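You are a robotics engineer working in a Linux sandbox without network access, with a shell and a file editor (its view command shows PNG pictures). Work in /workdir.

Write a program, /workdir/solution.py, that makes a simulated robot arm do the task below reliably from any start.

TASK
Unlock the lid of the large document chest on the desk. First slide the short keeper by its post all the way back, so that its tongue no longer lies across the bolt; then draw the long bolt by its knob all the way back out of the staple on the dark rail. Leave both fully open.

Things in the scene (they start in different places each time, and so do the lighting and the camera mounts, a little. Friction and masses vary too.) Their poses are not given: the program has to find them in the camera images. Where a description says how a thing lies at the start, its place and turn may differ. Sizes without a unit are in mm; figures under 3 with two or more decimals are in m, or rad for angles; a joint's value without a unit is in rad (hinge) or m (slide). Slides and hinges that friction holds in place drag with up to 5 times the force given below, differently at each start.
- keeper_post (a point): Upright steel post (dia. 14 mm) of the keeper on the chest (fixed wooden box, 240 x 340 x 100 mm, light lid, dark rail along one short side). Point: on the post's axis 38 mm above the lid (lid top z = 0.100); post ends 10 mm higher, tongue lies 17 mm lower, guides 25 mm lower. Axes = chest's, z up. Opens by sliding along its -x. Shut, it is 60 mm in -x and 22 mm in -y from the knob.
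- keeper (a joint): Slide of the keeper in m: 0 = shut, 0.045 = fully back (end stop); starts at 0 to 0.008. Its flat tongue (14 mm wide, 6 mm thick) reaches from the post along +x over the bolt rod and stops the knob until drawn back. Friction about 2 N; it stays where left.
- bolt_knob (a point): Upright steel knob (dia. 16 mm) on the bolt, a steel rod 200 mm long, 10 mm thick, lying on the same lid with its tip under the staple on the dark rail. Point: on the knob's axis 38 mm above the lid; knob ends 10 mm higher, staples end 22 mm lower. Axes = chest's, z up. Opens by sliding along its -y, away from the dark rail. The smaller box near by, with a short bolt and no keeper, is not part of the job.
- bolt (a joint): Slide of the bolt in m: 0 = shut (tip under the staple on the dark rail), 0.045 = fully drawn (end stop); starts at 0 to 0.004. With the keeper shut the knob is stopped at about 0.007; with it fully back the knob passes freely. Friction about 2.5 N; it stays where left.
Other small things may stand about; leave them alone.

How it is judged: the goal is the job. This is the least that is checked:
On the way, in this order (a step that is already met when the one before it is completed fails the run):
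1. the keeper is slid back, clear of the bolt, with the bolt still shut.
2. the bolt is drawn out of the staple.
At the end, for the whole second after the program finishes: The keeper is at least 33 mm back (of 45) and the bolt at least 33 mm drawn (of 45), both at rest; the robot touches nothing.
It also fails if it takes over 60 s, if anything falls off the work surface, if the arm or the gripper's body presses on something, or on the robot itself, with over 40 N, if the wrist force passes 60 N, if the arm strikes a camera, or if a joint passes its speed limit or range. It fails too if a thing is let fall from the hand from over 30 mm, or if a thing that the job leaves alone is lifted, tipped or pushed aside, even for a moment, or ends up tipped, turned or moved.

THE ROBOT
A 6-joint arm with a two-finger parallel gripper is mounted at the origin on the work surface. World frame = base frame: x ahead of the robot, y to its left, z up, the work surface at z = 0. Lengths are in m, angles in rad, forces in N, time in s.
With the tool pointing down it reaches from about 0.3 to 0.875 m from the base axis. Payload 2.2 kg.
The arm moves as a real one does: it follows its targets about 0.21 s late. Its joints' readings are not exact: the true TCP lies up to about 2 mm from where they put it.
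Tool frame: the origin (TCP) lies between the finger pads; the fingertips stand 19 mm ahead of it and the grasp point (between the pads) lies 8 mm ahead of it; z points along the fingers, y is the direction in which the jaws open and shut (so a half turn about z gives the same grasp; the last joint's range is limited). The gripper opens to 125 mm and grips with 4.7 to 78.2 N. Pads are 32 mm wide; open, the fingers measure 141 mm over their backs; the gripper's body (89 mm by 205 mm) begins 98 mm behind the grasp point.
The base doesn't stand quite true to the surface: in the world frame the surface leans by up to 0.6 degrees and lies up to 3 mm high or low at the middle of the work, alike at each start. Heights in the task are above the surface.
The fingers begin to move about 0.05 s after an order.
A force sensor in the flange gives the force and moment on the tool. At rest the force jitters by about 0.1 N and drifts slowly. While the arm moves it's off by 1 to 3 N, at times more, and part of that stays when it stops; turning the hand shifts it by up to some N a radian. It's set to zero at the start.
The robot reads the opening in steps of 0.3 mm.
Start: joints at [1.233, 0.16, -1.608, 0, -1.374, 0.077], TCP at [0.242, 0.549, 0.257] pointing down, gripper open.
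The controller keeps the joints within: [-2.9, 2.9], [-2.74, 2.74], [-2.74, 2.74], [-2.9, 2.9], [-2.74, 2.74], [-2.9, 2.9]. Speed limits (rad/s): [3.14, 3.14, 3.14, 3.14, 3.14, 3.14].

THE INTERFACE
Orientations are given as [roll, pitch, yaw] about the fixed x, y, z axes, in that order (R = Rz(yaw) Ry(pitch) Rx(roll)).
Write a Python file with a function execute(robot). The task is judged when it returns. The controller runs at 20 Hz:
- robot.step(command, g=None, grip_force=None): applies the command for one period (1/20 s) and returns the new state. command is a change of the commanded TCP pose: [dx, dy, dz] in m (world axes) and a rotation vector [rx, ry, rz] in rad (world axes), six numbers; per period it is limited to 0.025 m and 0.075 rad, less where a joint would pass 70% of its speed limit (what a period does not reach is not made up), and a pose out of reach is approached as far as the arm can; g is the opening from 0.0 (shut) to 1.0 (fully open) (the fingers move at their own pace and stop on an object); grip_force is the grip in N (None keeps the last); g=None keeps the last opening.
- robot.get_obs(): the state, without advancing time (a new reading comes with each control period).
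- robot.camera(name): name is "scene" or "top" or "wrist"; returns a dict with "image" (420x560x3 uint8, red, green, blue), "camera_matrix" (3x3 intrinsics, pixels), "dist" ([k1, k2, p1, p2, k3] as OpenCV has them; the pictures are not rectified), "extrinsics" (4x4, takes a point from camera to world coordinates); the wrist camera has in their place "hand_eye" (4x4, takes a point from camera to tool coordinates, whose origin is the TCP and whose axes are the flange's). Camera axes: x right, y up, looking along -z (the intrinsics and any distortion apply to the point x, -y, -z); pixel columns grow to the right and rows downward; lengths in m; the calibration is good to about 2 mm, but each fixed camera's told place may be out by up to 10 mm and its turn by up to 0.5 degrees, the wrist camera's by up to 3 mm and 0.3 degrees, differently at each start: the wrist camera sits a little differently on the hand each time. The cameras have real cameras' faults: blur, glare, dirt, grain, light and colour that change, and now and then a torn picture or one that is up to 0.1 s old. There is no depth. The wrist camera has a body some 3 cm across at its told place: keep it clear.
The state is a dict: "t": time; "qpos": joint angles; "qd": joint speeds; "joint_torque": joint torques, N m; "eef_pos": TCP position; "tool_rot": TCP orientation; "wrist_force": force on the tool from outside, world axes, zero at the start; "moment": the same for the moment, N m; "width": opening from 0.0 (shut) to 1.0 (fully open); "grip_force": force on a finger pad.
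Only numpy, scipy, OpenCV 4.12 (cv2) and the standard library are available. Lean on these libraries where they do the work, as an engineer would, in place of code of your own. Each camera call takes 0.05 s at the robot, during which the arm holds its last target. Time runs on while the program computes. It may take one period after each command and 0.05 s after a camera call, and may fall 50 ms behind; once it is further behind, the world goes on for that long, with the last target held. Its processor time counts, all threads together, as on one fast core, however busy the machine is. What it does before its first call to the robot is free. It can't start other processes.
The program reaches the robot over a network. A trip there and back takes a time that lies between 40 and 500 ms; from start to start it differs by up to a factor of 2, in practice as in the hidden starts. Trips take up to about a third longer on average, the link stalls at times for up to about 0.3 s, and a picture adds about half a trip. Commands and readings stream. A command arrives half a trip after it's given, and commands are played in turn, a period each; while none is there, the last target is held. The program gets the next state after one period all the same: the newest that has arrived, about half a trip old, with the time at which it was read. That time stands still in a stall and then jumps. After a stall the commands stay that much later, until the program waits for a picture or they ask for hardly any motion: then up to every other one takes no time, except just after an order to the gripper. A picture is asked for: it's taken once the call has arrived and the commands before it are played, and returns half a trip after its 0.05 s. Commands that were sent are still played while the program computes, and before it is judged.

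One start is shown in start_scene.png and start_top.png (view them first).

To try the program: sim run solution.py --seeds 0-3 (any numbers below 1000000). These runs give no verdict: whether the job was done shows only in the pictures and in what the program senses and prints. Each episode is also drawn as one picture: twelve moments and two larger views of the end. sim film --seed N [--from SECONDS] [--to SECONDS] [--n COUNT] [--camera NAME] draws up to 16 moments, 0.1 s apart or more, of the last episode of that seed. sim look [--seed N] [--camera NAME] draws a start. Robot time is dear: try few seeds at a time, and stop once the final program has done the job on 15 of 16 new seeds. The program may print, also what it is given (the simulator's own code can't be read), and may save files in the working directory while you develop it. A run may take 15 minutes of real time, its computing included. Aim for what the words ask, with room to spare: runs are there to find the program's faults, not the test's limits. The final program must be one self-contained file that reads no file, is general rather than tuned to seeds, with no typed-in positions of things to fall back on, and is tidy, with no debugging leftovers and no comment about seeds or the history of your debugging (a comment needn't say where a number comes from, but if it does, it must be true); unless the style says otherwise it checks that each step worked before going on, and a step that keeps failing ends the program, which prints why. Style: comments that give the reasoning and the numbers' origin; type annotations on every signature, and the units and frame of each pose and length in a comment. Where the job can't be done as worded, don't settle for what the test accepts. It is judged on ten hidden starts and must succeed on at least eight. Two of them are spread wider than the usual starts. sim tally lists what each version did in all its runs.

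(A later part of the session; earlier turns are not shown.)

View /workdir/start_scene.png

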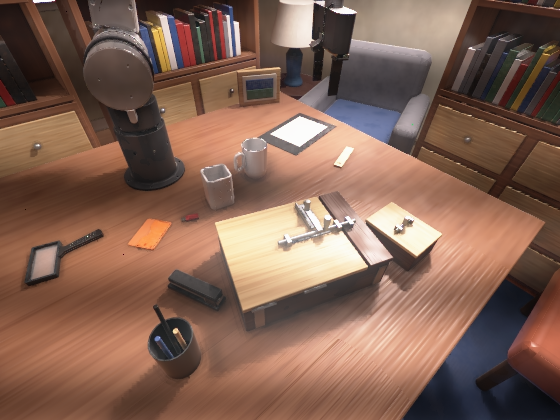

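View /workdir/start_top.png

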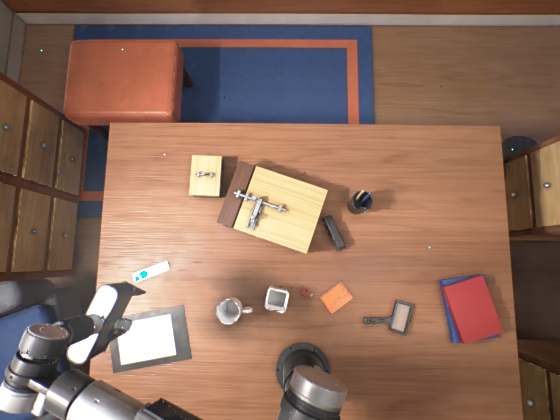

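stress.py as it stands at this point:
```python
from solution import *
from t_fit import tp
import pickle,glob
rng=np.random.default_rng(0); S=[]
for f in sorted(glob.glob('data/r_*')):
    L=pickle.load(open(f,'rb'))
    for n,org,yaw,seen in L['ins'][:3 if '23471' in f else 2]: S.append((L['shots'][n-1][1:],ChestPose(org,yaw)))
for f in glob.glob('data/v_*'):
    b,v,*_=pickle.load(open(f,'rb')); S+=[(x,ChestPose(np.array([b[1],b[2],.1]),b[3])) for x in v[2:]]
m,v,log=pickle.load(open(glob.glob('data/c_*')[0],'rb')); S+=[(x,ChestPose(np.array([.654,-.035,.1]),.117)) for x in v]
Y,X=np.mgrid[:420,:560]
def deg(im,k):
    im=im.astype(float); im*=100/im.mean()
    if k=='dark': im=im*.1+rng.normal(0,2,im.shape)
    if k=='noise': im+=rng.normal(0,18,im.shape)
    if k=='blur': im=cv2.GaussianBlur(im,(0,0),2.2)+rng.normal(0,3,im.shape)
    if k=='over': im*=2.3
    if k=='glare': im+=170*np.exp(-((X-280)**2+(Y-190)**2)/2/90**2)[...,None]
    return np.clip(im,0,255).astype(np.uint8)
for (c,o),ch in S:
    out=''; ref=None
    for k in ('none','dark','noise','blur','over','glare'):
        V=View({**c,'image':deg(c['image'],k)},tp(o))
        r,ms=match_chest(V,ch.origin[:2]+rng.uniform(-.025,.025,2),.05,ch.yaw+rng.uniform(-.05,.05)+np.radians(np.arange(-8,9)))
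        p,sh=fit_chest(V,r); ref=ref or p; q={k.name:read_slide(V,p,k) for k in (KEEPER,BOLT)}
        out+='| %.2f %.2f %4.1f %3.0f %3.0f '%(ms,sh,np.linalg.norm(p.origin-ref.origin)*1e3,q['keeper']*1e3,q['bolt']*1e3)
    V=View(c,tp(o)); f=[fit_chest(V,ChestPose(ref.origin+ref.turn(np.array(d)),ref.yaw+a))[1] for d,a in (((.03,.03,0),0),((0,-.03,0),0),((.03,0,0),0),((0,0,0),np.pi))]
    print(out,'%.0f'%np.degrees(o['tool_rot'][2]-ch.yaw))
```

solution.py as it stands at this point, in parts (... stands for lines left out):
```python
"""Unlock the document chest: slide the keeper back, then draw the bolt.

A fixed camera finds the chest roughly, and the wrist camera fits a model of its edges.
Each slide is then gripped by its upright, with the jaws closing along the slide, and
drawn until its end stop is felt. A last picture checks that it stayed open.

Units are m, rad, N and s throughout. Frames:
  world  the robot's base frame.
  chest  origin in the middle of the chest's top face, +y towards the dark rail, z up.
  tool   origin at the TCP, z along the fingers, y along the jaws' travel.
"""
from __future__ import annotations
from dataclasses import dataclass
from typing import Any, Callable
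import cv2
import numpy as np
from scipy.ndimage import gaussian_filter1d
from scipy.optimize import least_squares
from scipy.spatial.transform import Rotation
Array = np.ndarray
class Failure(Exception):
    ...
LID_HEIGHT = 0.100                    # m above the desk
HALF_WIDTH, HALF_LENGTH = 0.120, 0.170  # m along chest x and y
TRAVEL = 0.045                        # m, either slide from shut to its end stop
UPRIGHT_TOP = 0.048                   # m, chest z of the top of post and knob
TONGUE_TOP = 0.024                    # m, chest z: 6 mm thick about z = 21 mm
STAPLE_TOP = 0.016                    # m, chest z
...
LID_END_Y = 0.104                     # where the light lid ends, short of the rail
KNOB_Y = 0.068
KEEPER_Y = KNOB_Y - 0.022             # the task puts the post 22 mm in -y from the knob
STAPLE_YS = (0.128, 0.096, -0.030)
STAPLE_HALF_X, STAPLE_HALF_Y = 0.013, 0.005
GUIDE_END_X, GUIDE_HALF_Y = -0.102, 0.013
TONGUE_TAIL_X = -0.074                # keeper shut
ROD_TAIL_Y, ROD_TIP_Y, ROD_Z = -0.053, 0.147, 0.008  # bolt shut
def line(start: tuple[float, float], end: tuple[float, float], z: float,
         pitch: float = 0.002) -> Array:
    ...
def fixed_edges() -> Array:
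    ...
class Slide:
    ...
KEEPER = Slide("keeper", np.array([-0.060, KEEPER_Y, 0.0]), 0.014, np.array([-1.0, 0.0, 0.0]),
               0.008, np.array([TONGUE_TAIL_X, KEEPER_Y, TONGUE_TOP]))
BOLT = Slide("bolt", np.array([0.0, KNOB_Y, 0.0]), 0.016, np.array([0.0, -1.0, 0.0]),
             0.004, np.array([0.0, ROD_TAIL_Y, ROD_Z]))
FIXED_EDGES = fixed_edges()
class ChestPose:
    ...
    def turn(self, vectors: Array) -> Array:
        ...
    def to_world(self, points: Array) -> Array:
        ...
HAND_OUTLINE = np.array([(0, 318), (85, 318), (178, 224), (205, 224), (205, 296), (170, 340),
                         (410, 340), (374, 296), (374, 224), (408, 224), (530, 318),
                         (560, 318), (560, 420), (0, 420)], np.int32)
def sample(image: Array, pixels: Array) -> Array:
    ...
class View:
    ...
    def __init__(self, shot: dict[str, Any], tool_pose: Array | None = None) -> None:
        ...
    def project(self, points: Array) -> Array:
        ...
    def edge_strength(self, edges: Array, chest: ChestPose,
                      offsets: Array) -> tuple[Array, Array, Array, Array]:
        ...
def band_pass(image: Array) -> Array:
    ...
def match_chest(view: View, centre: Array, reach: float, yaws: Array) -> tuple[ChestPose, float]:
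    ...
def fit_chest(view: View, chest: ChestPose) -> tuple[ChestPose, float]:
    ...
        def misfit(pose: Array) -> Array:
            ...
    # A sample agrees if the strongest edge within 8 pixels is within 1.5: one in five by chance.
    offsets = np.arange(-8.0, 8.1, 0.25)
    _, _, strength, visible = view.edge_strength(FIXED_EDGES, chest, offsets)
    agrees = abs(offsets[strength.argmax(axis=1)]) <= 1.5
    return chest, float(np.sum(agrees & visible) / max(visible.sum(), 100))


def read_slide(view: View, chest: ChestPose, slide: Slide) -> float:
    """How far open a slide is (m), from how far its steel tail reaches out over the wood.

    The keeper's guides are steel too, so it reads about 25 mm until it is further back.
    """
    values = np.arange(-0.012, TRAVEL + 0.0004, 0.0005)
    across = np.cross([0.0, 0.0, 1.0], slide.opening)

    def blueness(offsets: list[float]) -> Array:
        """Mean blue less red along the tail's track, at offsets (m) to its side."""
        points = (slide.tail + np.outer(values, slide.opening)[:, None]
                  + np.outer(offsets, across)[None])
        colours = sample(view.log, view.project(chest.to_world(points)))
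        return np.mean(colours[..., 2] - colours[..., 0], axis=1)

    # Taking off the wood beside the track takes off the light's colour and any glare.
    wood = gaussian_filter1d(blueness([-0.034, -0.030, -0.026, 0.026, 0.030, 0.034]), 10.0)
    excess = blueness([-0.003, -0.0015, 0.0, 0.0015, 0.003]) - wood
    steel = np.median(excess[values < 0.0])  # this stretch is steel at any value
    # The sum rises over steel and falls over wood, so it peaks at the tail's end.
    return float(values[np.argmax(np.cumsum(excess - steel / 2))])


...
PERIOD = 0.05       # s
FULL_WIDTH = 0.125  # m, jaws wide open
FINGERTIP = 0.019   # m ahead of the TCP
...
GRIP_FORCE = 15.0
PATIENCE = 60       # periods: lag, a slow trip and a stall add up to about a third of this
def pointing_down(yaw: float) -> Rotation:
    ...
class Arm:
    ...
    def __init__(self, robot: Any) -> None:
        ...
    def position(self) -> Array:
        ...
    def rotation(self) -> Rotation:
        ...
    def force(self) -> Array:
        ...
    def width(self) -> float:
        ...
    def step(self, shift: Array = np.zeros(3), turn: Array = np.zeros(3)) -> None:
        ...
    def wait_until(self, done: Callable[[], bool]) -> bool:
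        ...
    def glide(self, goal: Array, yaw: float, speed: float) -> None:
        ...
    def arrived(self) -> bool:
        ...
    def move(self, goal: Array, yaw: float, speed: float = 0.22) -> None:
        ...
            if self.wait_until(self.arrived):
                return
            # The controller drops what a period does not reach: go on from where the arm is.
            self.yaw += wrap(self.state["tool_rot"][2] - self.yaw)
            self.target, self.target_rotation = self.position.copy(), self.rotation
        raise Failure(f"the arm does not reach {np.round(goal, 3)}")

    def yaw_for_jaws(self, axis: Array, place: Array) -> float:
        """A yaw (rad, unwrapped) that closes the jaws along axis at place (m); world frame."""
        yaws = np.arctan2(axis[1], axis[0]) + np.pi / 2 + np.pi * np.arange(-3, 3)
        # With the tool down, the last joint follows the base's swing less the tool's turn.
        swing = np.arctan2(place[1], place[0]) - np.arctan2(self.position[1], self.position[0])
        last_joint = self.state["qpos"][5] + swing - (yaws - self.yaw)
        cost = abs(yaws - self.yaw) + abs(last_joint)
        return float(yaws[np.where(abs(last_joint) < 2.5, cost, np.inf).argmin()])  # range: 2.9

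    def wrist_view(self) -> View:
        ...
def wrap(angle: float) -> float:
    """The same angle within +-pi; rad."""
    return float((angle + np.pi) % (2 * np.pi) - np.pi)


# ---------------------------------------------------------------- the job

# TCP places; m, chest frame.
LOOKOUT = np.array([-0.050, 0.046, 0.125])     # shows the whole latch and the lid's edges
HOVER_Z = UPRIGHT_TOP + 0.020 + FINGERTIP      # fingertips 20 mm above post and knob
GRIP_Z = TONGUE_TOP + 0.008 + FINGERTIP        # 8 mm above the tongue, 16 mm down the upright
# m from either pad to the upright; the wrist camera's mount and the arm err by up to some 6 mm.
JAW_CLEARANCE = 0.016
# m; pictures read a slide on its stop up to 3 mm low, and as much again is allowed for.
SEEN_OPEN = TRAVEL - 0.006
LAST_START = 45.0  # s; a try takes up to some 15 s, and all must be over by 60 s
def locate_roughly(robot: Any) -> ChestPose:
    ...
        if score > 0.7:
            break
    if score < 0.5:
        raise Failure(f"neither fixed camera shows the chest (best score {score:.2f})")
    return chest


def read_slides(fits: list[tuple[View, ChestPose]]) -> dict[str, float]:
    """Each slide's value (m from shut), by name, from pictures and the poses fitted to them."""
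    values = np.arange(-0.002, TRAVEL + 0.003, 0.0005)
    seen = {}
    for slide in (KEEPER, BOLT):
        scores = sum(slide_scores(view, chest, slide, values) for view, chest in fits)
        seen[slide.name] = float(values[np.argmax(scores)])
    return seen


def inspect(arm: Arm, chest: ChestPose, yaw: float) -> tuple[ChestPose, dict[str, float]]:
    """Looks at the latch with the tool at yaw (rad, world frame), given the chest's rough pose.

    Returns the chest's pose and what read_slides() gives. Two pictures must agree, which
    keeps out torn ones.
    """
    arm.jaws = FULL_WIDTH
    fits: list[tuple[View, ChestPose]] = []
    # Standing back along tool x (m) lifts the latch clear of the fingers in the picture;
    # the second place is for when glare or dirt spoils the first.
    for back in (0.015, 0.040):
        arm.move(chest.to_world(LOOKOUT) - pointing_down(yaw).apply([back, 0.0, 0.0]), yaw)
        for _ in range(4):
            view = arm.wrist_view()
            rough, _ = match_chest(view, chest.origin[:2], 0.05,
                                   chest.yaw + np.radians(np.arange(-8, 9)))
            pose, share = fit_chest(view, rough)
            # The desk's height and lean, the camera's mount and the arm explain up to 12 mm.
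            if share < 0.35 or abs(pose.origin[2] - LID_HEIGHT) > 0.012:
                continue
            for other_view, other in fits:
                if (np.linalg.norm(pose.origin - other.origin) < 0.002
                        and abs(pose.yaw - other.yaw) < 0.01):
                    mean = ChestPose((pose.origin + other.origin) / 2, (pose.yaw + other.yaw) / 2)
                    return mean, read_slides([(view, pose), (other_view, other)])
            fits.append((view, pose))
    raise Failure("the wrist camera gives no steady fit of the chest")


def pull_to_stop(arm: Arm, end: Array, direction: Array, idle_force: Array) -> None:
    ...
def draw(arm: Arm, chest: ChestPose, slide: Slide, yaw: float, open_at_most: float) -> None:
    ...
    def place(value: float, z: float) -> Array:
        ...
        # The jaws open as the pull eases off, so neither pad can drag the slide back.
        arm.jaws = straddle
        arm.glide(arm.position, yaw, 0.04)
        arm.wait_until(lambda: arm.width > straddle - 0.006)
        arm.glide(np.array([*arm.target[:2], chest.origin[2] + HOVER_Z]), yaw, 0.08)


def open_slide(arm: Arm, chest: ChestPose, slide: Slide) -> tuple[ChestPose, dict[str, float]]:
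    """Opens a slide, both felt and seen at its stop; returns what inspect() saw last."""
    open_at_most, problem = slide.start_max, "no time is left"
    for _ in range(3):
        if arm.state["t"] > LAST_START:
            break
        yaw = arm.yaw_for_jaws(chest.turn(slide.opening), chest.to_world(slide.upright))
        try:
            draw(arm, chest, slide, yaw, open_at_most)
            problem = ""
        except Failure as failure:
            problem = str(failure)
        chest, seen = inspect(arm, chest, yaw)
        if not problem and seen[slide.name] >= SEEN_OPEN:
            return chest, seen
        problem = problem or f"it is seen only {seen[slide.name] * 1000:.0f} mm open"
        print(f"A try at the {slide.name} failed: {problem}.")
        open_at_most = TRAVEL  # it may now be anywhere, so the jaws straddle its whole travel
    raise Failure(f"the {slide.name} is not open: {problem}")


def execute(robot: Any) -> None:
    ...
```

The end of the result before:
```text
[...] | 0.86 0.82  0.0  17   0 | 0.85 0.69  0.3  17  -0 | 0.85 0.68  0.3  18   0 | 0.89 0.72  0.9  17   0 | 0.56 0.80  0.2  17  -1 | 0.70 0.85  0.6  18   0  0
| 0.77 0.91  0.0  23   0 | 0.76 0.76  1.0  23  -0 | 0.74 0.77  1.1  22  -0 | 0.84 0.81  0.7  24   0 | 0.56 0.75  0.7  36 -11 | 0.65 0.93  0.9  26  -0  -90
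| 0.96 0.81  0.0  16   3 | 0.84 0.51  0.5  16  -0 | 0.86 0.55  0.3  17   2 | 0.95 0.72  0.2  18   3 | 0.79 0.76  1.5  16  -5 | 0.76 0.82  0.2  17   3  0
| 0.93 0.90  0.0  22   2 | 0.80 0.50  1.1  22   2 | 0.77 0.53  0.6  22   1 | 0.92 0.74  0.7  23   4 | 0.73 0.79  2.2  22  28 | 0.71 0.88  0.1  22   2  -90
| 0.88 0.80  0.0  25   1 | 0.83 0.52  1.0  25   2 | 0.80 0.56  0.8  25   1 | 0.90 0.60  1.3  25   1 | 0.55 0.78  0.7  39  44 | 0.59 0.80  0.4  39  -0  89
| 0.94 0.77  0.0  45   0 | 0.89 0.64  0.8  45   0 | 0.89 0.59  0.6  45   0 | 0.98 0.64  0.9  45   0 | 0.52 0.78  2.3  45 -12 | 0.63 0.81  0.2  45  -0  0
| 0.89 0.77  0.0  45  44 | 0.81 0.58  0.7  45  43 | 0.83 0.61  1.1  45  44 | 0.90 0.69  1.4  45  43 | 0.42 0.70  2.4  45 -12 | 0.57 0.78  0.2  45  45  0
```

```bash
cd /workdir; python3 - <<'E'
s=open('head.py').read()
s=s.replace("def read_slide(view: View, chest: ChestPose, slide: Slide) -> float:","def read_slide(view: View, chest: ChestPose, slide: Slide) -> float | None:")
s=s.replace("until it is further back.\n","until it is further back.\n    None if the picture is too washed out to tell steel from wood.\n")
s=s.replace("    # The sum rises","    if steel < 0.12:  # a normally exposed picture gives 0.3 or more\n        return None\n    # The sum rises")
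open('head.py','w').write(s)
s=open('tail.py').read()
a=s.index("def read_slides"); b=s.index("def inspect("); s=s[:a]+s[b:]
s=s.replace('''def inspect(arm: Arm, chest: ChestPose, yaw: float) -> tuple[ChestPose, dict[str, float]]:
    """Looks at the latch with the tool at yaw (rad, world frame), given the chest's rough pose.

    Returns the chest's pose and what read_slides() gives. Two pictures must agree, which
    keeps out torn ones.
    """
    arm.jaws = FULL_WIDTH
''','''def inspect(arm: Arm, chest: ChestPose, slide: Slide, yaw: float) -> tuple[ChestPose, float | None]:
    """Looks down on a slide with the tool at yaw (rad, world frame), given a rough chest pose.

    Returns the chest's pose and how far open the slide is seen (m; None if that does not
    show). Two pictures must agree on the pose, which keeps out torn ones.
    """
    arm.jaws = FULL_WIDTH
    above = chest.to_world(slide.upright + [0.0, 0.0, LOOK_Z])
''')
s=s.replace("(0.015, 0.040)","(0.030, 0.055)").replace("arm.move(chest.to_world(LOOKOUT) - ","arm.move(above - ")
s=s.replace("fits: list[tuple[View, ChestPose]] = []","fits: list[tuple[ChestPose, float | None]] = []")
s=s.replace("            for other_view, other in fits:","            seen = read_slide(view, pose, slide)\n            for other, other_seen in fits:")
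s=s.replace("""                    return mean, read_slides([(view, pose), (other_view, other)])
            fits.append((view, pose))""","""                    values = [value for value in (seen, other_seen) if value is not None]
                    return mean, float(np.mean(values)) if values else None
            fits.append((pose, seen))""")
a=s.index("# TCP places"); b=s.index("HOVER_Z =")
s=s[:a]+"# TCP heights; m, chest frame.\nLOOK_Z = 0.125                                 # shows the whole latch and the lid's edges\n"+s[b:]
a=s.index("def open_slide")
s=s[:a]+'''def open_slide(arm: Arm, chest: ChestPose, slide: Slide) -> ChestPose:
    """Opens a slide and checks it, by feel and by sight; returns the chest's newest pose."""
    open_at_most, problem = slide.start_max, "no time is left"
    for _ in range(3):
        if arm.state["t"] > LAST_START:
            break
        yaw = arm.yaw_for(chest, slide)
        try:
            draw(arm, chest, slide, yaw, open_at_most)
            problem = ""
        except Failure as failure:
            problem = str(failure)
        chest, seen = inspect(arm, chest, slide, yaw)
        if not problem and seen is not None and seen < SEEN_OPEN:
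            problem = f"it is seen only {seen * 1000:.0f} mm open"
        if not problem:
            sight = "too washed out to see" if seen is None else f"seen {seen * 1000:.0f} mm open"
            print(f"The {slide.name} is open: end stop felt, {sight}.")
            return chest
        print(f"A try at the {slide.name} failed: {problem}.")
        open_at_most = TRAVEL  # it may now be anywhere, so the jaws straddle its whole travel
    raise Failure(f"the {slide.name} is not open: {problem}")


def execute(robot: Any) -> None:
    """Opens the keeper and then the bolt, and leaves the hand clear above the chest."""
    arm = Arm(robot)
    try:
        chest = locate_roughly(robot)
        chest, _ = inspect(arm, chest, KEEPER, arm.yaw_for(chest, KEEPER))
        for slide in (KEEPER, BOLT):
            chest = open_slide(arm, chest, slide)
    except Failure as failure:
        print(f"Stopped: {failure}.")
'''
s=s.replace('''    def yaw_for_jaws(self, axis: Array, place: Array) -> float:
        """A yaw (rad, unwrapped) that closes the jaws along axis at place (m); world frame."""
''','''    def yaw_for(self, chest: ChestPose, slide: Slide) -> float:
        """The handiest yaw (rad, world frame, unwrapped) that closes the jaws along a slide."""
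        axis, place = chest.turn(slide.opening), chest.to_world(slide.upright)  # world frame, m
''')
s=s.replace("A last picture checks","A picture then checks")
open('tail.py','w').write(s)
s=open('stress.py').read().replace("read_slide(V,p,k) for","(read_slide(V,p,k) if read_slide(V,p,k) is not None else np.nan) for"); open('stress.py','w').write(s)
E
sed -i 's/A last picture checks/A picture then checks/' head.py; cat head.py tail.py > solution.py; python3 stress.py
sed 's/^    if steel < 0.12.*/    print("S%.2f"%steel,end=" ")\n&/' solution.py > sol_dbg.py; sed "s/from solution/from sol_dbg/; s/('none','dark','noise','blur','over','glare')/('none',)/" stress.py | python3 - | cut -c1-26; cat solution.py
```

```text
| 0.92 0.82  0.0  26   2 | 0.84 0.58  0.5  26   1 | 0.85 0.62  0.1  26   2 | 0.94 0.72  0.8  26   2 | 0.38 0.81  0.5 nan nan | 0.49 0.82  0.1 nan   1  90
| 0.91 0.80  0.0  45   3 | 0.83 0.59  0.2  45   4 | 0.82 0.60  0.3  45   3 | 0.93 0.69  0.5  45   3 | 0.34 0.83  0.5 nan nan | 0.51 0.83  0.1 nan   2  90
| 0.84 0.79  0.0  45  43 | 0.78 0.58  1.0  45  43 | 0.76 0.62  1.0  45  43 | 0.86 0.76  0.4  45  43 | 0.43 0.75  0.4 nan nan | 0.47 0.87  0.4 nan  44  -0
| 0.59 0.76  0.0  25   5 | 0.56 0.57  1.3  24   4 | 0.56 0.57  1.0  25   5 | 0.61 0.61  0.9  26   5 | 0.45 0.69  0.5  39 nan | 0.50 0.77  0.3 nan   4  89
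| 0.62 0.77  0.0  45   5 | 0.63 0.58  0.6  44   6 | 0.61 0.57  0.5  45   5 | 0.67 0.65  0.8  45   5 | 0.43 0.60  0.6 nan   2 | 0.49 0.77  0.2 nan   5  90
| 0.86 0.68  0.0  25   4 | 0.74 0.53  0.4  25   4 | 0.75 0.49  1.0  24   5 | 0.87 0.67  1.5  25   4 | 0.52 0.62  0.3 nan nan | 0.56 0.72  0.1 nan   5  91
| 0.85 0.71  0.0  44   4 | 0.78 0.51  0.3  44   6 | 0.76 0.55  1.0  43   4 | 0.87 0.63  1.5  44   4 | 0.49 0.56  0.7 nan nan | 0.58 0.72  0.1 nan   4  90
| 0.89 0.84  0.0  25   1 | 0.81 0.54  0.7  25   1 | 0.81 0.55  0.4  25   0 | 0.89 0.67  0.6  25   0 | 0.54 0.88  0.3 nan nan | 0.65 0.85  0.3 nan   1  89
| 0.85 0.88  0.0  44   1 | 0.78 0.52  0.5  45   2 | 0.80 0.61  0.7  44   1 | 0.86 0.68  0.6  44   1 | 0.51 0.88  0.3 nan nan | 0.63 0.87  0.4 nan   1  90
| 0.86 0.82  0.0  17   0 | 0.85 0.69  0.3  17  -0 | 0.85 0.68  0.3  18   0 | 0.89 0.72  0.9  17   0 | 0.56 0.80  0.2  17 nan | 0.70 0.85  0.6  18   0  0
| 0.77 0.91  0.0  23   0 | 0.76 0.76  1.0  23  -0 | 0.74 0.77  1.1  22  -0 | 0.84 0.81  0.7  24   0 | 0.56 0.75  0.7 nan nan | 0.65 0.93  0.9 nan  -0  -90
| 0.96 0.81  0.0  16   3 | 0.84 0.51  0.5  16  -0 | 0.86 0.55  0.3  17   2 | 0.95 0.72  0.2  18   3 | 0.79 0.76  1.5  16 nan | 0.76 0.82  0.2  17 nan  0
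| 0.93 0.90  0.0  22   2 | 0.80 0.50  1.1  22   2 | 0.77 0.53  0.6  22   1 | 0.92 0.74  0.7  23   4 | 0.73 0.79  2.2  22 nan | 0.71 0.88  0.1  22 nan  -90
| 0.88 0.80  0.0  25   1 | 0.83 0.52  1.0  25   2 | 0.80 0.56  0.8  25   1 | 0.90 0.60  1.3  25   1 | 0.55 0.78  0.7 nan nan | 0.59 0.80  0.4 nan  -0  89
| 0.94 0.77  0.0  45   0 | 0.89 0.64  0.8  45   0 | 0.89 0.59  0.6  45   0 | 0.98 0.64  0.9  45   0 | 0.52 0.78  2.3 nan nan | 0.63 0.81  0.2 nan  -0  0
| 0.89 0.77  0.0  45  44 | 0.81 0.58  0.7  45  43 | 0.83 0.61  1.1  45  44 | 0.90 0.69  1.4  45  43 | 0.42 0.70  2.4 nan nan | 0.57 0.78  0.2  45  45  0
S0.47 S0.47 S0.40 S0.40 | 
S0.48 S0.48 S0.43 S0.43 | 
S0.45 S0.45 S0.41 S0.41 | 
S0.61 S0.61 S0.50 S0.50 | 
S0.63 S0.63 S0.58 S0.58 | 
S0.46 S0.46 S0.35 S0.35 | 
S0.48 S0.48 S0.40 S0.40 | 
S0.47 S0.47 S0.40 S0.40 | 
S0.52 S0.52 S0.45 S0.45 | 
S0.63 S0.63 S0.48 S0.48 | 
S0.54 S0.54 S0.50 S0.50 | 
S0.32 S0.32 S0.13 S0.13 | 
S0.29 S0.29 S0.23 S0.23 | 
S0.38 S0.38 S0.38 S0.38 | 
S0.46 S0.46 S0.40 S0.40 | 
S0.47 S0.47 S0.37 S0.37 | 
"""Unlock the document chest: slide the keeper back, then draw the bolt.

A fixed camera finds the chest roughly, and the wrist camera fits a model of its edges.
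Each slide is then gripped by its upright, with the jaws closing along the slide, and
drawn until its end stop is felt. A picture then checks that it stayed open.

Units are m, rad, N and s throughout. Frames:
  world  the robot's base frame.
  chest  origin in the middle of the chest's top face, +y towards the dark rail, z up.
  tool   origin at the TCP, z along the fingers, y along the jaws' travel.
"""
from __future__ import annotations

from dataclasses import dataclass
from typing import Any, Callable

import cv2
import numpy as np
from scipy.ndimage import gaussian_filter1d
from scipy.optimize import least_squares
from scipy.spatial.transform import Rotation

Array = np.ndarray


class Failure(Exception):
    """A step did not work; the message says why."""


# ---------------------------------------------------------------- the chest

# From the task's text.
LID_HEIGHT = 0.100                    # m above the desk
HALF_WIDTH, HALF_LENGTH = 0.120, 0.170  # m along chest x and y
TRAVEL = 0.045                        # m, either slide from shut to its end stop
UPRIGHT_TOP = 0.048                   # m, chest z of the top of post and knob
TONGUE_TOP = 0.024                    # m, chest z: 6 mm thick about z = 21 mm
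STAPLE_TOP = 0.016                    # m, chest z
# Measured in rectified wrist pictures; m, chest frame.
LID_END_Y = 0.104                     # where the light lid ends, short of the rail
KNOB_Y = 0.068
KEEPER_Y = KNOB_Y - 0.022             # the task puts the post 22 mm in -y from the knob
STAPLE_YS = (0.128, 0.096, -0.030)
STAPLE_HALF_X, STAPLE_HALF_Y = 0.013, 0.005
GUIDE_END_X, GUIDE_HALF_Y = -0.102, 0.013
TONGUE_TAIL_X = -0.074                # keeper shut
ROD_TAIL_Y, ROD_TIP_Y, ROD_Z = -0.053, 0.147, 0.008  # bolt shut


def line(start: tuple[float, float], end: tuple[float, float], z: float,
         pitch: float = 0.002) -> Array:
    """Samples of a level edge, rows of [x, y, z, tangent x, y, z]; m, chest frame."""
    a, b = np.array([*start, z]), np.array([*end, z])
    length = np.linalg.norm(b - a)
    count = max(3, round(length / pitch))
    points = a + np.outer((np.arange(count) + 0.5) / count, b - a)
    return np.hstack([points, np.tile((b - a) / length, (count, 1))])


def fixed_edges() -> Array:
    """The chest's edges that stay put whatever the slides do; m, chest frame."""
    w, far = HALF_WIDTH, HALF_LENGTH
    edges = [line((-w, y), (w, y), 0.0, 0.004) for y in (-far, LID_END_Y, far)]
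    edges += [line((x, -far), (x, far), 0.0, 0.004) for x in (-w, w)]
    for y in STAPLE_YS:
        for side in (-1, 1):
            end_x, flank_y = side * STAPLE_HALF_X, y + side * STAPLE_HALF_Y
            edges.append(line((-STAPLE_HALF_X, flank_y), (STAPLE_HALF_X, flank_y), STAPLE_TOP))
            edges.append(line((end_x, y - STAPLE_HALF_Y), (end_x, y + STAPLE_HALF_Y), STAPLE_TOP))
    return np.vstack(edges)


@dataclass(frozen=True)
class Slide:
    """One of the two sliding parts; lengths in m, chest frame, with the slide shut."""
    name: str
    upright: Array    # [x, y, 0] of the axis of the post or knob
    diameter: float   # of the post or knob
    opening: Array    # unit vector along which it opens
    start_max: float  # how far open it may be at the start
    tail: Array       # the end that leads as it opens


KEEPER = Slide("keeper", np.array([-0.060, KEEPER_Y, 0.0]), 0.014, np.array([-1.0, 0.0, 0.0]),
               0.008, np.array([TONGUE_TAIL_X, KEEPER_Y, TONGUE_TOP]))
BOLT = Slide("bolt", np.array([0.0, KNOB_Y, 0.0]), 0.016, np.array([0.0, -1.0, 0.0]),
             0.004, np.array([0.0, ROD_TAIL_Y, ROD_Z]))
FIXED_EDGES = fixed_edges()


@dataclass(frozen=True)
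class ChestPose:
    """Where the chest frame lies in the world frame."""
    origin: Array  # m
    yaw: float     # rad about world z

    def turn(self, vectors: Array) -> Array:
        """Directions from chest axes to world axes."""
        return vectors @ Rotation.from_euler("z", self.yaw).as_matrix().T

    def to_world(self, points: Array) -> Array:
        """Points (m) from the chest frame to the world frame."""
        return self.origin + self.turn(points)


# ---------------------------------------------------------------- seeing

# Pixels of the wrist picture that the wide open hand covers, with a margin for the
# camera's mounting; traced in wrist pictures.
HAND_OUTLINE = np.array([(0, 318), (85, 318), (178, 224), (205, 224), (205, 296), (170, 340),
                         (410, 340), (374, 296), (374, 224), (408, 224), (530, 318),
                         (560, 318), (560, 420), (0, 420)], np.int32)


def sample(image: Array, pixels: Array) -> Array:
    """Values of an image at a grid of fractional pixels [column, row]."""
    return cv2.remap(image, pixels.astype(np.float32), None, cv2.INTER_LINEAR,
                     borderMode=cv2.BORDER_REPLICATE)


class View:
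    """A picture together with the pose of the camera that took it."""

    def __init__(self, shot: dict[str, Any], tool_pose: Array | None = None) -> None:
        """tool_pose: 4x4, tool to world (m), needed for a wrist picture only."""
        self.matrix, self.dist = shot["camera_matrix"], shot["dist"]
        self.clear = np.zeros(shot["image"].shape[:2], np.float32)  # 1 where the scene shows
        self.clear[3:-3, 3:-3] = 1.0
        if tool_pose is None:
            self.pose = shot["extrinsics"]  # 4x4, camera to world, m
        else:
            self.pose = tool_pose @ shot["hand_eye"]
            cv2.fillPoly(self.clear, [HAND_OUTLINE], 0.0)
        # Logarithms make contrast independent of exposure; the offset calms dark grain.
        smooth = cv2.GaussianBlur(shot["image"].astype(np.float32), (0, 0), 0.8)
        self.log = np.log(smooth + np.float32(0.1 * smooth.mean() + 1.0))

    def project(self, points: Array) -> Array:
        """Pixels [column, row] of points (..., 3; m, world frame)."""
        local = (points - self.pose[:3, 3]) @ self.pose[:3, :3] * [1.0, -1.0, -1.0]
        local = local.reshape(-1, 3)
        # The lens model folds back far outside the picture, so such rays are held at
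        # 50 degrees off axis, which is just outside it.
        local[:, :2] = np.clip(local[:, :2] / np.maximum(local[:, 2:], 1e-3), -1.2, 1.2)
        local[:, 2] = 1.0
        pixels, _ = cv2.projectPoints(local, np.zeros(3), np.zeros(3), self.matrix, self.dist)
        return pixels.reshape(*points.shape[:-1], 2)

    def edge_strength(self, edges: Array, chest: ChestPose,
                      offsets: Array) -> tuple[Array, Array, Array, Array]:
        """Colour change across model edges (chest frame), at offsets (pixels) from them.

        Returns the edges' pixels, their unit normals in the picture, the strength per
        sample and offset, and which samples are in plain view.
        """
        pixels = self.project(chest.to_world(edges[:, :3]))
        along = self.project(chest.to_world(edges[:, :3] + 0.001 * edges[:, 3:])) - pixels
        along /= np.maximum(np.linalg.norm(along, axis=1, keepdims=True), 1e-9)
        normals = along[:, ::-1] * [1.0, -1.0]
        at = pixels[:, None] + normals[:, None] * offsets[None, :, None]
        step = sample(self.log, at + normals[:, None]) - sample(self.log, at - normals[:, None])
        # Shadows and wood grain change mostly the brightness, while steel against wood
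        # changes the hue too, so hue counts for more.
        grey = step.mean(axis=2)
        hue = np.linalg.norm(step - grey[..., None], axis=2)
        return pixels, normals, np.hypot(grey, 2.0 * hue), sample(self.clear, at).min(axis=1) > 0.99


def band_pass(image: Array) -> Array:
    """Keeps detail a few cells wide: drops both grain and uneven lighting."""
    return cv2.GaussianBlur(image, (0, 0), 0.8) - cv2.GaussianBlur(image, (0, 0), 3.0)


def match_chest(view: View, centre: Array, reach: float, yaws: Array) -> tuple[ChestPose, float]:
    """Best template match for the chest, and its score (about 1 if good, under 0.5 if false).

    Searches within reach (m) of centre ([x, y], m, world frame), over yaws (rad, world).
    """
    cell, radius = 0.005, 45  # m, and cells: covers the chest's half diagonal of 208 mm
    count = round(reach / cell) + radius
    ticks = np.arange(-count, count + 1) * cell
    x, y = np.meshgrid(centre[0] + ticks, centre[1] + ticks)
    # The picture is laid flat on a plane between the lid and the top of the steelwork.
    pixels = view.project(np.dstack([x, y, np.full_like(x, LID_HEIGHT + 0.005)]))
    flat, clear = sample(view.log, pixels), sample(view.clear, pixels)
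    # Brightness shows lid and rail; blueness shows the steel, which tells the two ends
    # apart. tanh keeps strong edges of other things from outvoting a faint chest.
    features = [np.tanh(band_pass(channel) / 0.06) * clear
                for channel in (flat[..., 1], flat[..., 2] - flat[..., :2].mean(axis=2))]
    u, v = np.meshgrid(*[np.arange(-radius, radius + 1) * cell] * 2)
    best, best_score = ChestPose(np.array([*centre, LID_HEIGHT]), 0.0), -np.inf
    for yaw in yaws:
        a, b = u * np.cos(yaw) + v * np.sin(yaw), v * np.cos(yaw) - u * np.sin(yaw)
        wood = ((abs(a) < HALF_WIDTH) & (abs(b) < HALF_LENGTH)) * np.where(b < LID_END_Y, 1.0, -0.5)
        steel = (((abs(a) < 0.007) & (b > ROD_TAIL_Y) & (b < ROD_TIP_Y))
                 | ((a > GUIDE_END_X) & (a < 0.0) & (abs(b - KEEPER_Y) < GUIDE_HALF_Y)))
        scores = [cv2.matchTemplate(feature, band_pass(template.astype(np.float32)),
                                    cv2.TM_CCOEFF_NORMED)
                  for feature, template in zip(features, (wood, steel))]
        # The weaker match counts extra: both wood and steel must be there.
        _, score, _, (column, row) = cv2.minMaxLoc(np.minimum(*scores) + np.mean(scores, axis=0))
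        if score > best_score:
            place = np.array([x[0, column + radius], y[row + radius, 0], LID_HEIGHT])
            best, best_score = ChestPose(place, float(yaw)), score
    return best, best_score


def fit_chest(view: View, chest: ChestPose) -> tuple[ChestPose, float]:
    """Refines a pose that is within some 8 mm by pulling the model onto the picture's edges.

    Returns the pose and the share of edge samples that agree with it.
    """
    for search in (12.0, 8.0, 4.0, 3.0):  # pixels; a pixel is about 1 mm on the lid
        offsets = np.arange(-search, search + 0.1, 0.25)
        pixels, normals, strength, visible = view.edge_strength(FIXED_EDGES, chest, offsets)
        if visible.sum() < 100:
            return chest, 0.0
        found = (pixels + normals * offsets[strength.argmax(axis=1), None])[visible]
        points, normals = FIXED_EDGES[visible, :3], normals[visible]

        def misfit(pose: Array) -> Array:
            """Pixels between model and found edges for a pose [x, y, z (m), yaw], world frame."""
            model = view.project(ChestPose(pose[:3], pose[3]).to_world(points))
            return np.sum((model - found) * normals, axis=1)

        fit = least_squares(misfit, [*chest.origin, chest.yaw], loss="cauchy",
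                            f_scale=search / 4, x_scale=[1e-3, 1e-3, 1e-3, 1e-2], max_nfev=15)
        chest = ChestPose(fit.x[:3], float(fit.x[3]))
    # A sample agrees if the strongest edge within 8 pixels is within 1.5: one in five by chance.
    offsets = np.arange(-8.0, 8.1, 0.25)
    _, _, strength, visible = view.edge_strength(FIXED_EDGES, chest, offsets)
    agrees = abs(offsets[strength.argmax(axis=1)]) <= 1.5
    return chest, float(np.sum(agrees & visible) / max(visible.sum(), 100))


def read_slide(view: View, chest: ChestPose, slide: Slide) -> float | None:
    """How far open a slide is (m), from how far its steel tail reaches out over the wood.

    The keeper's guides are steel too, so it reads about 25 mm until it is further back.
    None if the picture is too washed out to tell steel from wood.
    """
    values = np.arange(-0.012, TRAVEL + 0.0004, 0.0005)
    across = np.cross([0.0, 0.0, 1.0], slide.opening)

    def blueness(offsets: list[float]) -> Array:
        """Mean blue less red along the tail's track, at offsets (m) to its side."""
        points = (slide.tail + np.outer(values, slide.opening)[:, None]
                  + np.outer(offsets, across)[None])
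        colours = sample(view.log, view.project(chest.to_world(points)))
        return np.mean(colours[..., 2] - colours[..., 0], axis=1)

    # Taking off the wood beside the track takes off the light's colour and any glare.
    wood = gaussian_filter1d(blueness([-0.034, -0.030, -0.026, 0.026, 0.030, 0.034]), 10.0)
    excess = blueness([-0.003, -0.0015, 0.0, 0.0015, 0.003]) - wood
    steel = np.median(excess[values < 0.0])  # this stretch is steel at any value
    if steel < 0.12:  # a normally exposed picture gives 0.3 or more
        return None
    # The sum rises over steel and falls over wood, so it peaks at the tail's end.
    return float(values[np.argmax(np.cumsum(excess - steel / 2))])


# ---------------------------------------------------------------- moving

PERIOD = 0.05       # s
FULL_WIDTH = 0.125  # m, jaws wide open
FINGERTIP = 0.019   # m ahead of the TCP
# N; above a slide's worst drag (12.5 N), yet light enough for the pads to slip up or across
# the upright before the sideways load grows large.
GRIP_FORCE = 15.0
PATIENCE = 60       # periods: lag, a slow trip and a stall add up to about a third of this


def pointing_down(yaw: float) -> Rotation:
    """Tool orientation (world frame) with the fingers down and tool x at yaw (rad)."""
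    return Rotation.from_euler("xyz", [np.pi, 0.0, yaw])


class Arm:
    """Keeps account of the commanded pose, since the robot takes only changes to it."""

    def __init__(self, robot: Any) -> None:
        self.robot = robot
        self.state = robot.get_obs()
        self.jaws = FULL_WIDTH                      # commanded opening, m
        self.target = self.position.copy()          # commanded TCP, m, world frame
        self.target_rotation = self.rotation        # commanded orientation, world frame
        self.yaw = float(self.state["tool_rot"][2])  # commanded, rad, world frame, unwrapped

    @property
    def position(self) -> Array:
        """Measured TCP; m, world frame."""
        return np.asarray(self.state["eef_pos"])

    @property
    def rotation(self) -> Rotation:
        """Measured tool orientation; world frame."""
        return Rotation.from_euler("xyz", self.state["tool_rot"])

    @property
    def force(self) -> Array:
        """Force on the tool; N, world axes."""
        return np.asarray(self.state["wrist_force"])

    @property
    def width(self) -> float:
        """Measured opening of the jaws; m."""
        return float(self.state["width"]) * FULL_WIDTH

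    def step(self, shift: Array = np.zeros(3), turn: Array = np.zeros(3)) -> None:
        """One period: shifts (m) and turns (rotation vector, rad) the target; world axes."""
        self.state = self.robot.step(np.concatenate([shift, turn]), self.jaws / FULL_WIDTH,
                                     GRIP_FORCE)
        self.target = self.target + shift
        self.target_rotation = Rotation.from_rotvec(turn) * self.target_rotation

    def wait_until(self, done: Callable[[], bool]) -> bool:
        """Holds still until done() is true of three new readings running; False if it never is."""
        count = 0
        for _ in range(PATIENCE):
            last = self.state["t"]
            self.step()
            if self.state["t"] > last:
                count = count + 1 if done() else 0
            if count == 3:
                return True
        return False

    def glide(self, goal: Array, yaw: float, speed: float) -> None:
        """Streams a smooth, straight move to goal (m, world frame) and yaw (rad, unwrapped).

        speed is the mean in m/s. The peak is pi/2 times the mean, which keeps 0.22 m/s and
        0.8 rad/s inside the controller's 0.5 m/s and 1.5 rad/s.
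        """
        start, start_yaw = self.target, self.yaw
        duration = max(np.linalg.norm(goal - start) / speed, abs(yaw - start_yaw) / 0.8, 0.3)
        for phase in np.linspace(0.0, np.pi, int(np.ceil(duration / PERIOD)) + 1)[1:]:
            part = (1.0 - np.cos(phase)) / 2
            self.yaw = start_yaw + part * (yaw - start_yaw)
            turn = pointing_down(self.yaw) * self.target_rotation.inv()
            self.step(start + part * (goal - start) - self.target, turn.as_rotvec())

    def arrived(self) -> bool:
        """Whether the arm stands still at its target (it rests 1 to 2 mm off by itself)."""
        return bool(np.linalg.norm(self.position - self.target) < 0.004
                    and (self.rotation * self.target_rotation.inv()).magnitude() < 0.02
                    and np.abs(self.state["qd"]).max() < 0.03)

    def move(self, goal: Array, yaw: float, speed: float = 0.22) -> None:
        """Moves through free space, as glide() does, and waits for the arm to get there."""
        for _ in range(2):
            self.glide(goal, yaw, speed)
            if self.wait_until(self.arrived):
                return
            # The controller drops what a period does not reach: go on from where the arm is.
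            self.yaw += wrap(self.state["tool_rot"][2] - self.yaw)
            self.target, self.target_rotation = self.position.copy(), self.rotation
        raise Failure(f"the arm does not reach {np.round(goal, 3)}")

    def yaw_for(self, chest: ChestPose, slide: Slide) -> float:
        """The handiest yaw (rad, world frame, unwrapped) that closes the jaws along a slide."""
        axis, place = chest.turn(slide.opening), chest.to_world(slide.upright)  # world frame, m
        yaws = np.arctan2(axis[1], axis[0]) + np.pi / 2 + np.pi * np.arange(-3, 3)
        # With the tool down, the last joint follows the base's swing less the tool's turn.
        swing = np.arctan2(place[1], place[0]) - np.arctan2(self.position[1], self.position[0])
        last_joint = self.state["qpos"][5] + swing - (yaws - self.yaw)
        cost = abs(yaws - self.yaw) + abs(last_joint)
        return float(yaws[np.where(abs(last_joint) < 2.5, cost, np.inf).argmin()])  # range: 2.9

    def wrist_view(self) -> View:
        """A wrist picture. The arm must be at rest, as picture and reading differ in age."""
        shot = self.robot.camera("wrist")
        self.state = self.robot.get_obs()
        tool_pose = np.eye(4)
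        tool_pose[:3, :3], tool_pose[:3, 3] = self.rotation.as_matrix(), self.position
        return View(shot, tool_pose)


def wrap(angle: float) -> float:
    """The same angle within +-pi; rad."""
    return float((angle + np.pi) % (2 * np.pi) - np.pi)


# ---------------------------------------------------------------- the job

# TCP heights; m, chest frame.
LOOK_Z = 0.125                                 # shows the whole latch and the lid's edges
HOVER_Z = UPRIGHT_TOP + 0.020 + FINGERTIP      # fingertips 20 mm above post and knob
GRIP_Z = TONGUE_TOP + 0.008 + FINGERTIP        # 8 mm above the tongue, 16 mm down the upright
# m from either pad to the upright; the wrist camera's mount and the arm err by up to some 6 mm.
JAW_CLEARANCE = 0.016
# m; pictures read a slide on its stop up to 3 mm low, and as much again is allowed for.
SEEN_OPEN = TRAVEL - 0.006
LAST_START = 45.0  # s; a try takes up to some 15 s, and all must be over by 60 s


def locate_roughly(robot: Any) -> ChestPose:
    """The chest's pose, to within some 30 mm, from whichever fixed camera shows it well."""
    middle, reach = np.array([0.55, 0.0]), 0.45  # m, world frame: the arm's reach over the desk
    found = []
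    for name in ("top", "scene", "top", "scene"):
        found.append(match_chest(View(robot.camera(name)), middle, reach,
                                 np.radians(np.arange(-180, 180, 3))))
        chest, score = max(found, key=lambda match: match[1])
        if score > 0.7:
            break
    if score < 0.5:
        raise Failure(f"neither fixed camera shows the chest (best score {score:.2f})")
    return chest


def inspect(arm: Arm, chest: ChestPose, slide: Slide, yaw: float) -> tuple[ChestPose, float | None]:
    """Looks down on a slide with the tool at yaw (rad, world frame), given a rough chest pose.

    Returns the chest's pose and how far open the slide is seen (m; None if that does not
    show). Two pictures must agree on the pose, which keeps out torn ones.
    """
    arm.jaws = FULL_WIDTH
    above = chest.to_world(slide.upright + [0.0, 0.0, LOOK_Z])
    fits: list[tuple[ChestPose, float | None]] = []
    # Standing back along tool x (m) lifts the latch clear of the fingers in the picture;
    # the second place is for when glare or dirt spoils the first.
    for back in (0.030, 0.055):
        arm.move(above - pointing_down(yaw).apply([back, 0.0, 0.0]), yaw)
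        for _ in range(4):
            view = arm.wrist_view()
            rough, _ = match_chest(view, chest.origin[:2], 0.05,
                                   chest.yaw + np.radians(np.arange(-8, 9)))
            pose, share = fit_chest(view, rough)
            # The desk's height and lean, the camera's mount and the arm explain up to 12 mm.
            if share < 0.35 or abs(pose.origin[2] - LID_HEIGHT) > 0.012:
                continue
            seen = read_slide(view, pose, slide)
            for other, other_seen in fits:
                if (np.linalg.norm(pose.origin - other.origin) < 0.002
                        and abs(pose.yaw - other.yaw) < 0.01):
                    mean = ChestPose((pose.origin + other.origin) / 2, (pose.yaw + other.yaw) / 2)
                    values = [value for value in (seen, other_seen) if value is not None]
                    return mean, float(np.mean(values)) if values else None
            fits.append((pose, seen))
    raise Failure("the wrist camera gives no steady fit of the chest")


def pull_to_stop(arm: Arm, end: Array, direction: Array, idle_force: Array) -> None:
    """Draws the gripped slide along direction until its end stop is felt.

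    end is where the TCP is expected to be then (m); idle_force is the force reading without
    contact (N); all in the world frame. The arm gives about 1 mm for 1.7 N, so at the stop
    the TCP stands while the force climbs, whatever the slide's friction. At the creeping
    speed, a second's delay in the readings adds only some 10 N.
    """
    readings = []  # (m short of the expected end, N of pull)
    while (to_go := (end - arm.target) @ direction) > -0.030:
        arm.step(direction * PERIOD * (0.020 if to_go > 0.008 else 0.006))  # m/s
        short, pull = (end - arm.position) @ direction, (idle_force - arm.force) @ direction
        readings.append((short, pull))
        rise = pull - np.median([force for at, force in readings if at < short + 0.0008][:3])
        # Breaking a slide loose feels the same, so this counts only near the expected end.
        if short < 0.008 and rise > 5.0:
            return
        # Friction explains at most 12.5 N of pull, and the wrist must stay under 60 N.
        if pull > 28.0 or np.linalg.norm(arm.force - idle_force) > 38.0:
            raise Failure(f"it jams {short * 1000:.0f} mm short of its end stop")
    raise Failure("no end stop is felt")


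def draw(arm: Arm, chest: ChestPose, slide: Slide, yaw: float, open_at_most: float) -> None:
    """Grips a slide that is between shut and open_at_most (m), draws it and lets go.

    The tool is at yaw (rad, world frame). Closing along the slide, a pad pushes the upright
    squarely and the pads' width takes up any error across it. Whatever happens, the hand
    ends up open and above the latch.
    """
    def place(value: float, z: float) -> Array:
        """TCP (m, world frame) over the upright at a slide value and a chest z (both m)."""
        return chest.to_world(slide.upright + value * slide.opening + [0.0, 0.0, z])

    straddle = slide.diameter + open_at_most + 2 * JAW_CLEARANCE
    arm.jaws = straddle
    arm.move(place(open_at_most / 2, HOVER_Z), yaw)
    if not arm.wait_until(lambda: abs(arm.width - straddle) < 0.003):
        raise Failure("the jaws do not follow their orders")
    idle_force = arm.force
    try:
        arm.glide(place(open_at_most / 2, GRIP_Z), yaw, 0.04)
        arm.wait_until(lambda: arm.arrived() or np.linalg.norm(arm.force - idle_force) > 12.0)
        if not arm.arrived() or np.linalg.norm(arm.force - idle_force) > 12.0:
            raise Failure("the fingers meet something on their way down")
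        idle_force = arm.force
        arm.jaws = 0.0
        if not arm.wait_until(lambda: abs(arm.width - slide.diameter) < 0.003
                              and arm.state["grip_force"] > GRIP_FORCE / 2):
            raise Failure(f"the jaws close to {arm.width * 1000:.0f} mm, not on its upright")
        pull_to_stop(arm, place(TRAVEL, GRIP_Z), chest.turn(slide.opening), idle_force)
    finally:
        # The jaws open as the pull eases off, so neither pad can drag the slide back.
        arm.jaws = straddle
        arm.glide(arm.position, yaw, 0.04)
        arm.wait_until(lambda: arm.width > straddle - 0.006)
        arm.glide(np.array([*arm.target[:2], chest.origin[2] + HOVER_Z]), yaw, 0.08)


def open_slide(arm: Arm, chest: ChestPose, slide: Slide) -> ChestPose:
    """Opens a slide and checks it, by feel and by sight; returns the chest's newest pose."""
    open_at_most, problem = slide.start_max, "no time is left"
    for _ in range(3):
        if arm.state["t"] > LAST_START:
            break
        yaw = arm.yaw_for(chest, slide)
        try:
            draw(arm, chest, slide, yaw, open_at_most)
            problem = ""
        except Failure as failure:
            problem = str(failure)
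        chest, seen = inspect(arm, chest, slide, yaw)
        if not problem and seen is not None and seen < SEEN_OPEN:
            problem = f"it is seen only {seen * 1000:.0f} mm open"
        if not problem:
            sight = "too washed out to see" if seen is None else f"seen {seen * 1000:.0f} mm open"
            print(f"The {slide.name} is open: end stop felt, {sight}.")
            return chest
        print(f"A try at the {slide.name} failed: {problem}.")
        open_at_most = TRAVEL  # it may now be anywhere, so the jaws straddle its whole travel
    raise Failure(f"the {slide.name} is not open: {problem}")


def execute(robot: Any) -> None:
    """Opens the keeper and then the bolt, and leaves the hand clear above the chest."""
    arm = Arm(robot)
    try:
        chest = locate_roughly(robot)
        chest, _ = inspect(arm, chest, KEEPER, arm.yaw_for(chest, KEEPER))
        for slide in (KEEPER, BOLT):
            chest = open_slide(arm, chest, slide)
    except Failure as failure:
        print(f"Stopped: {failure}.")
```

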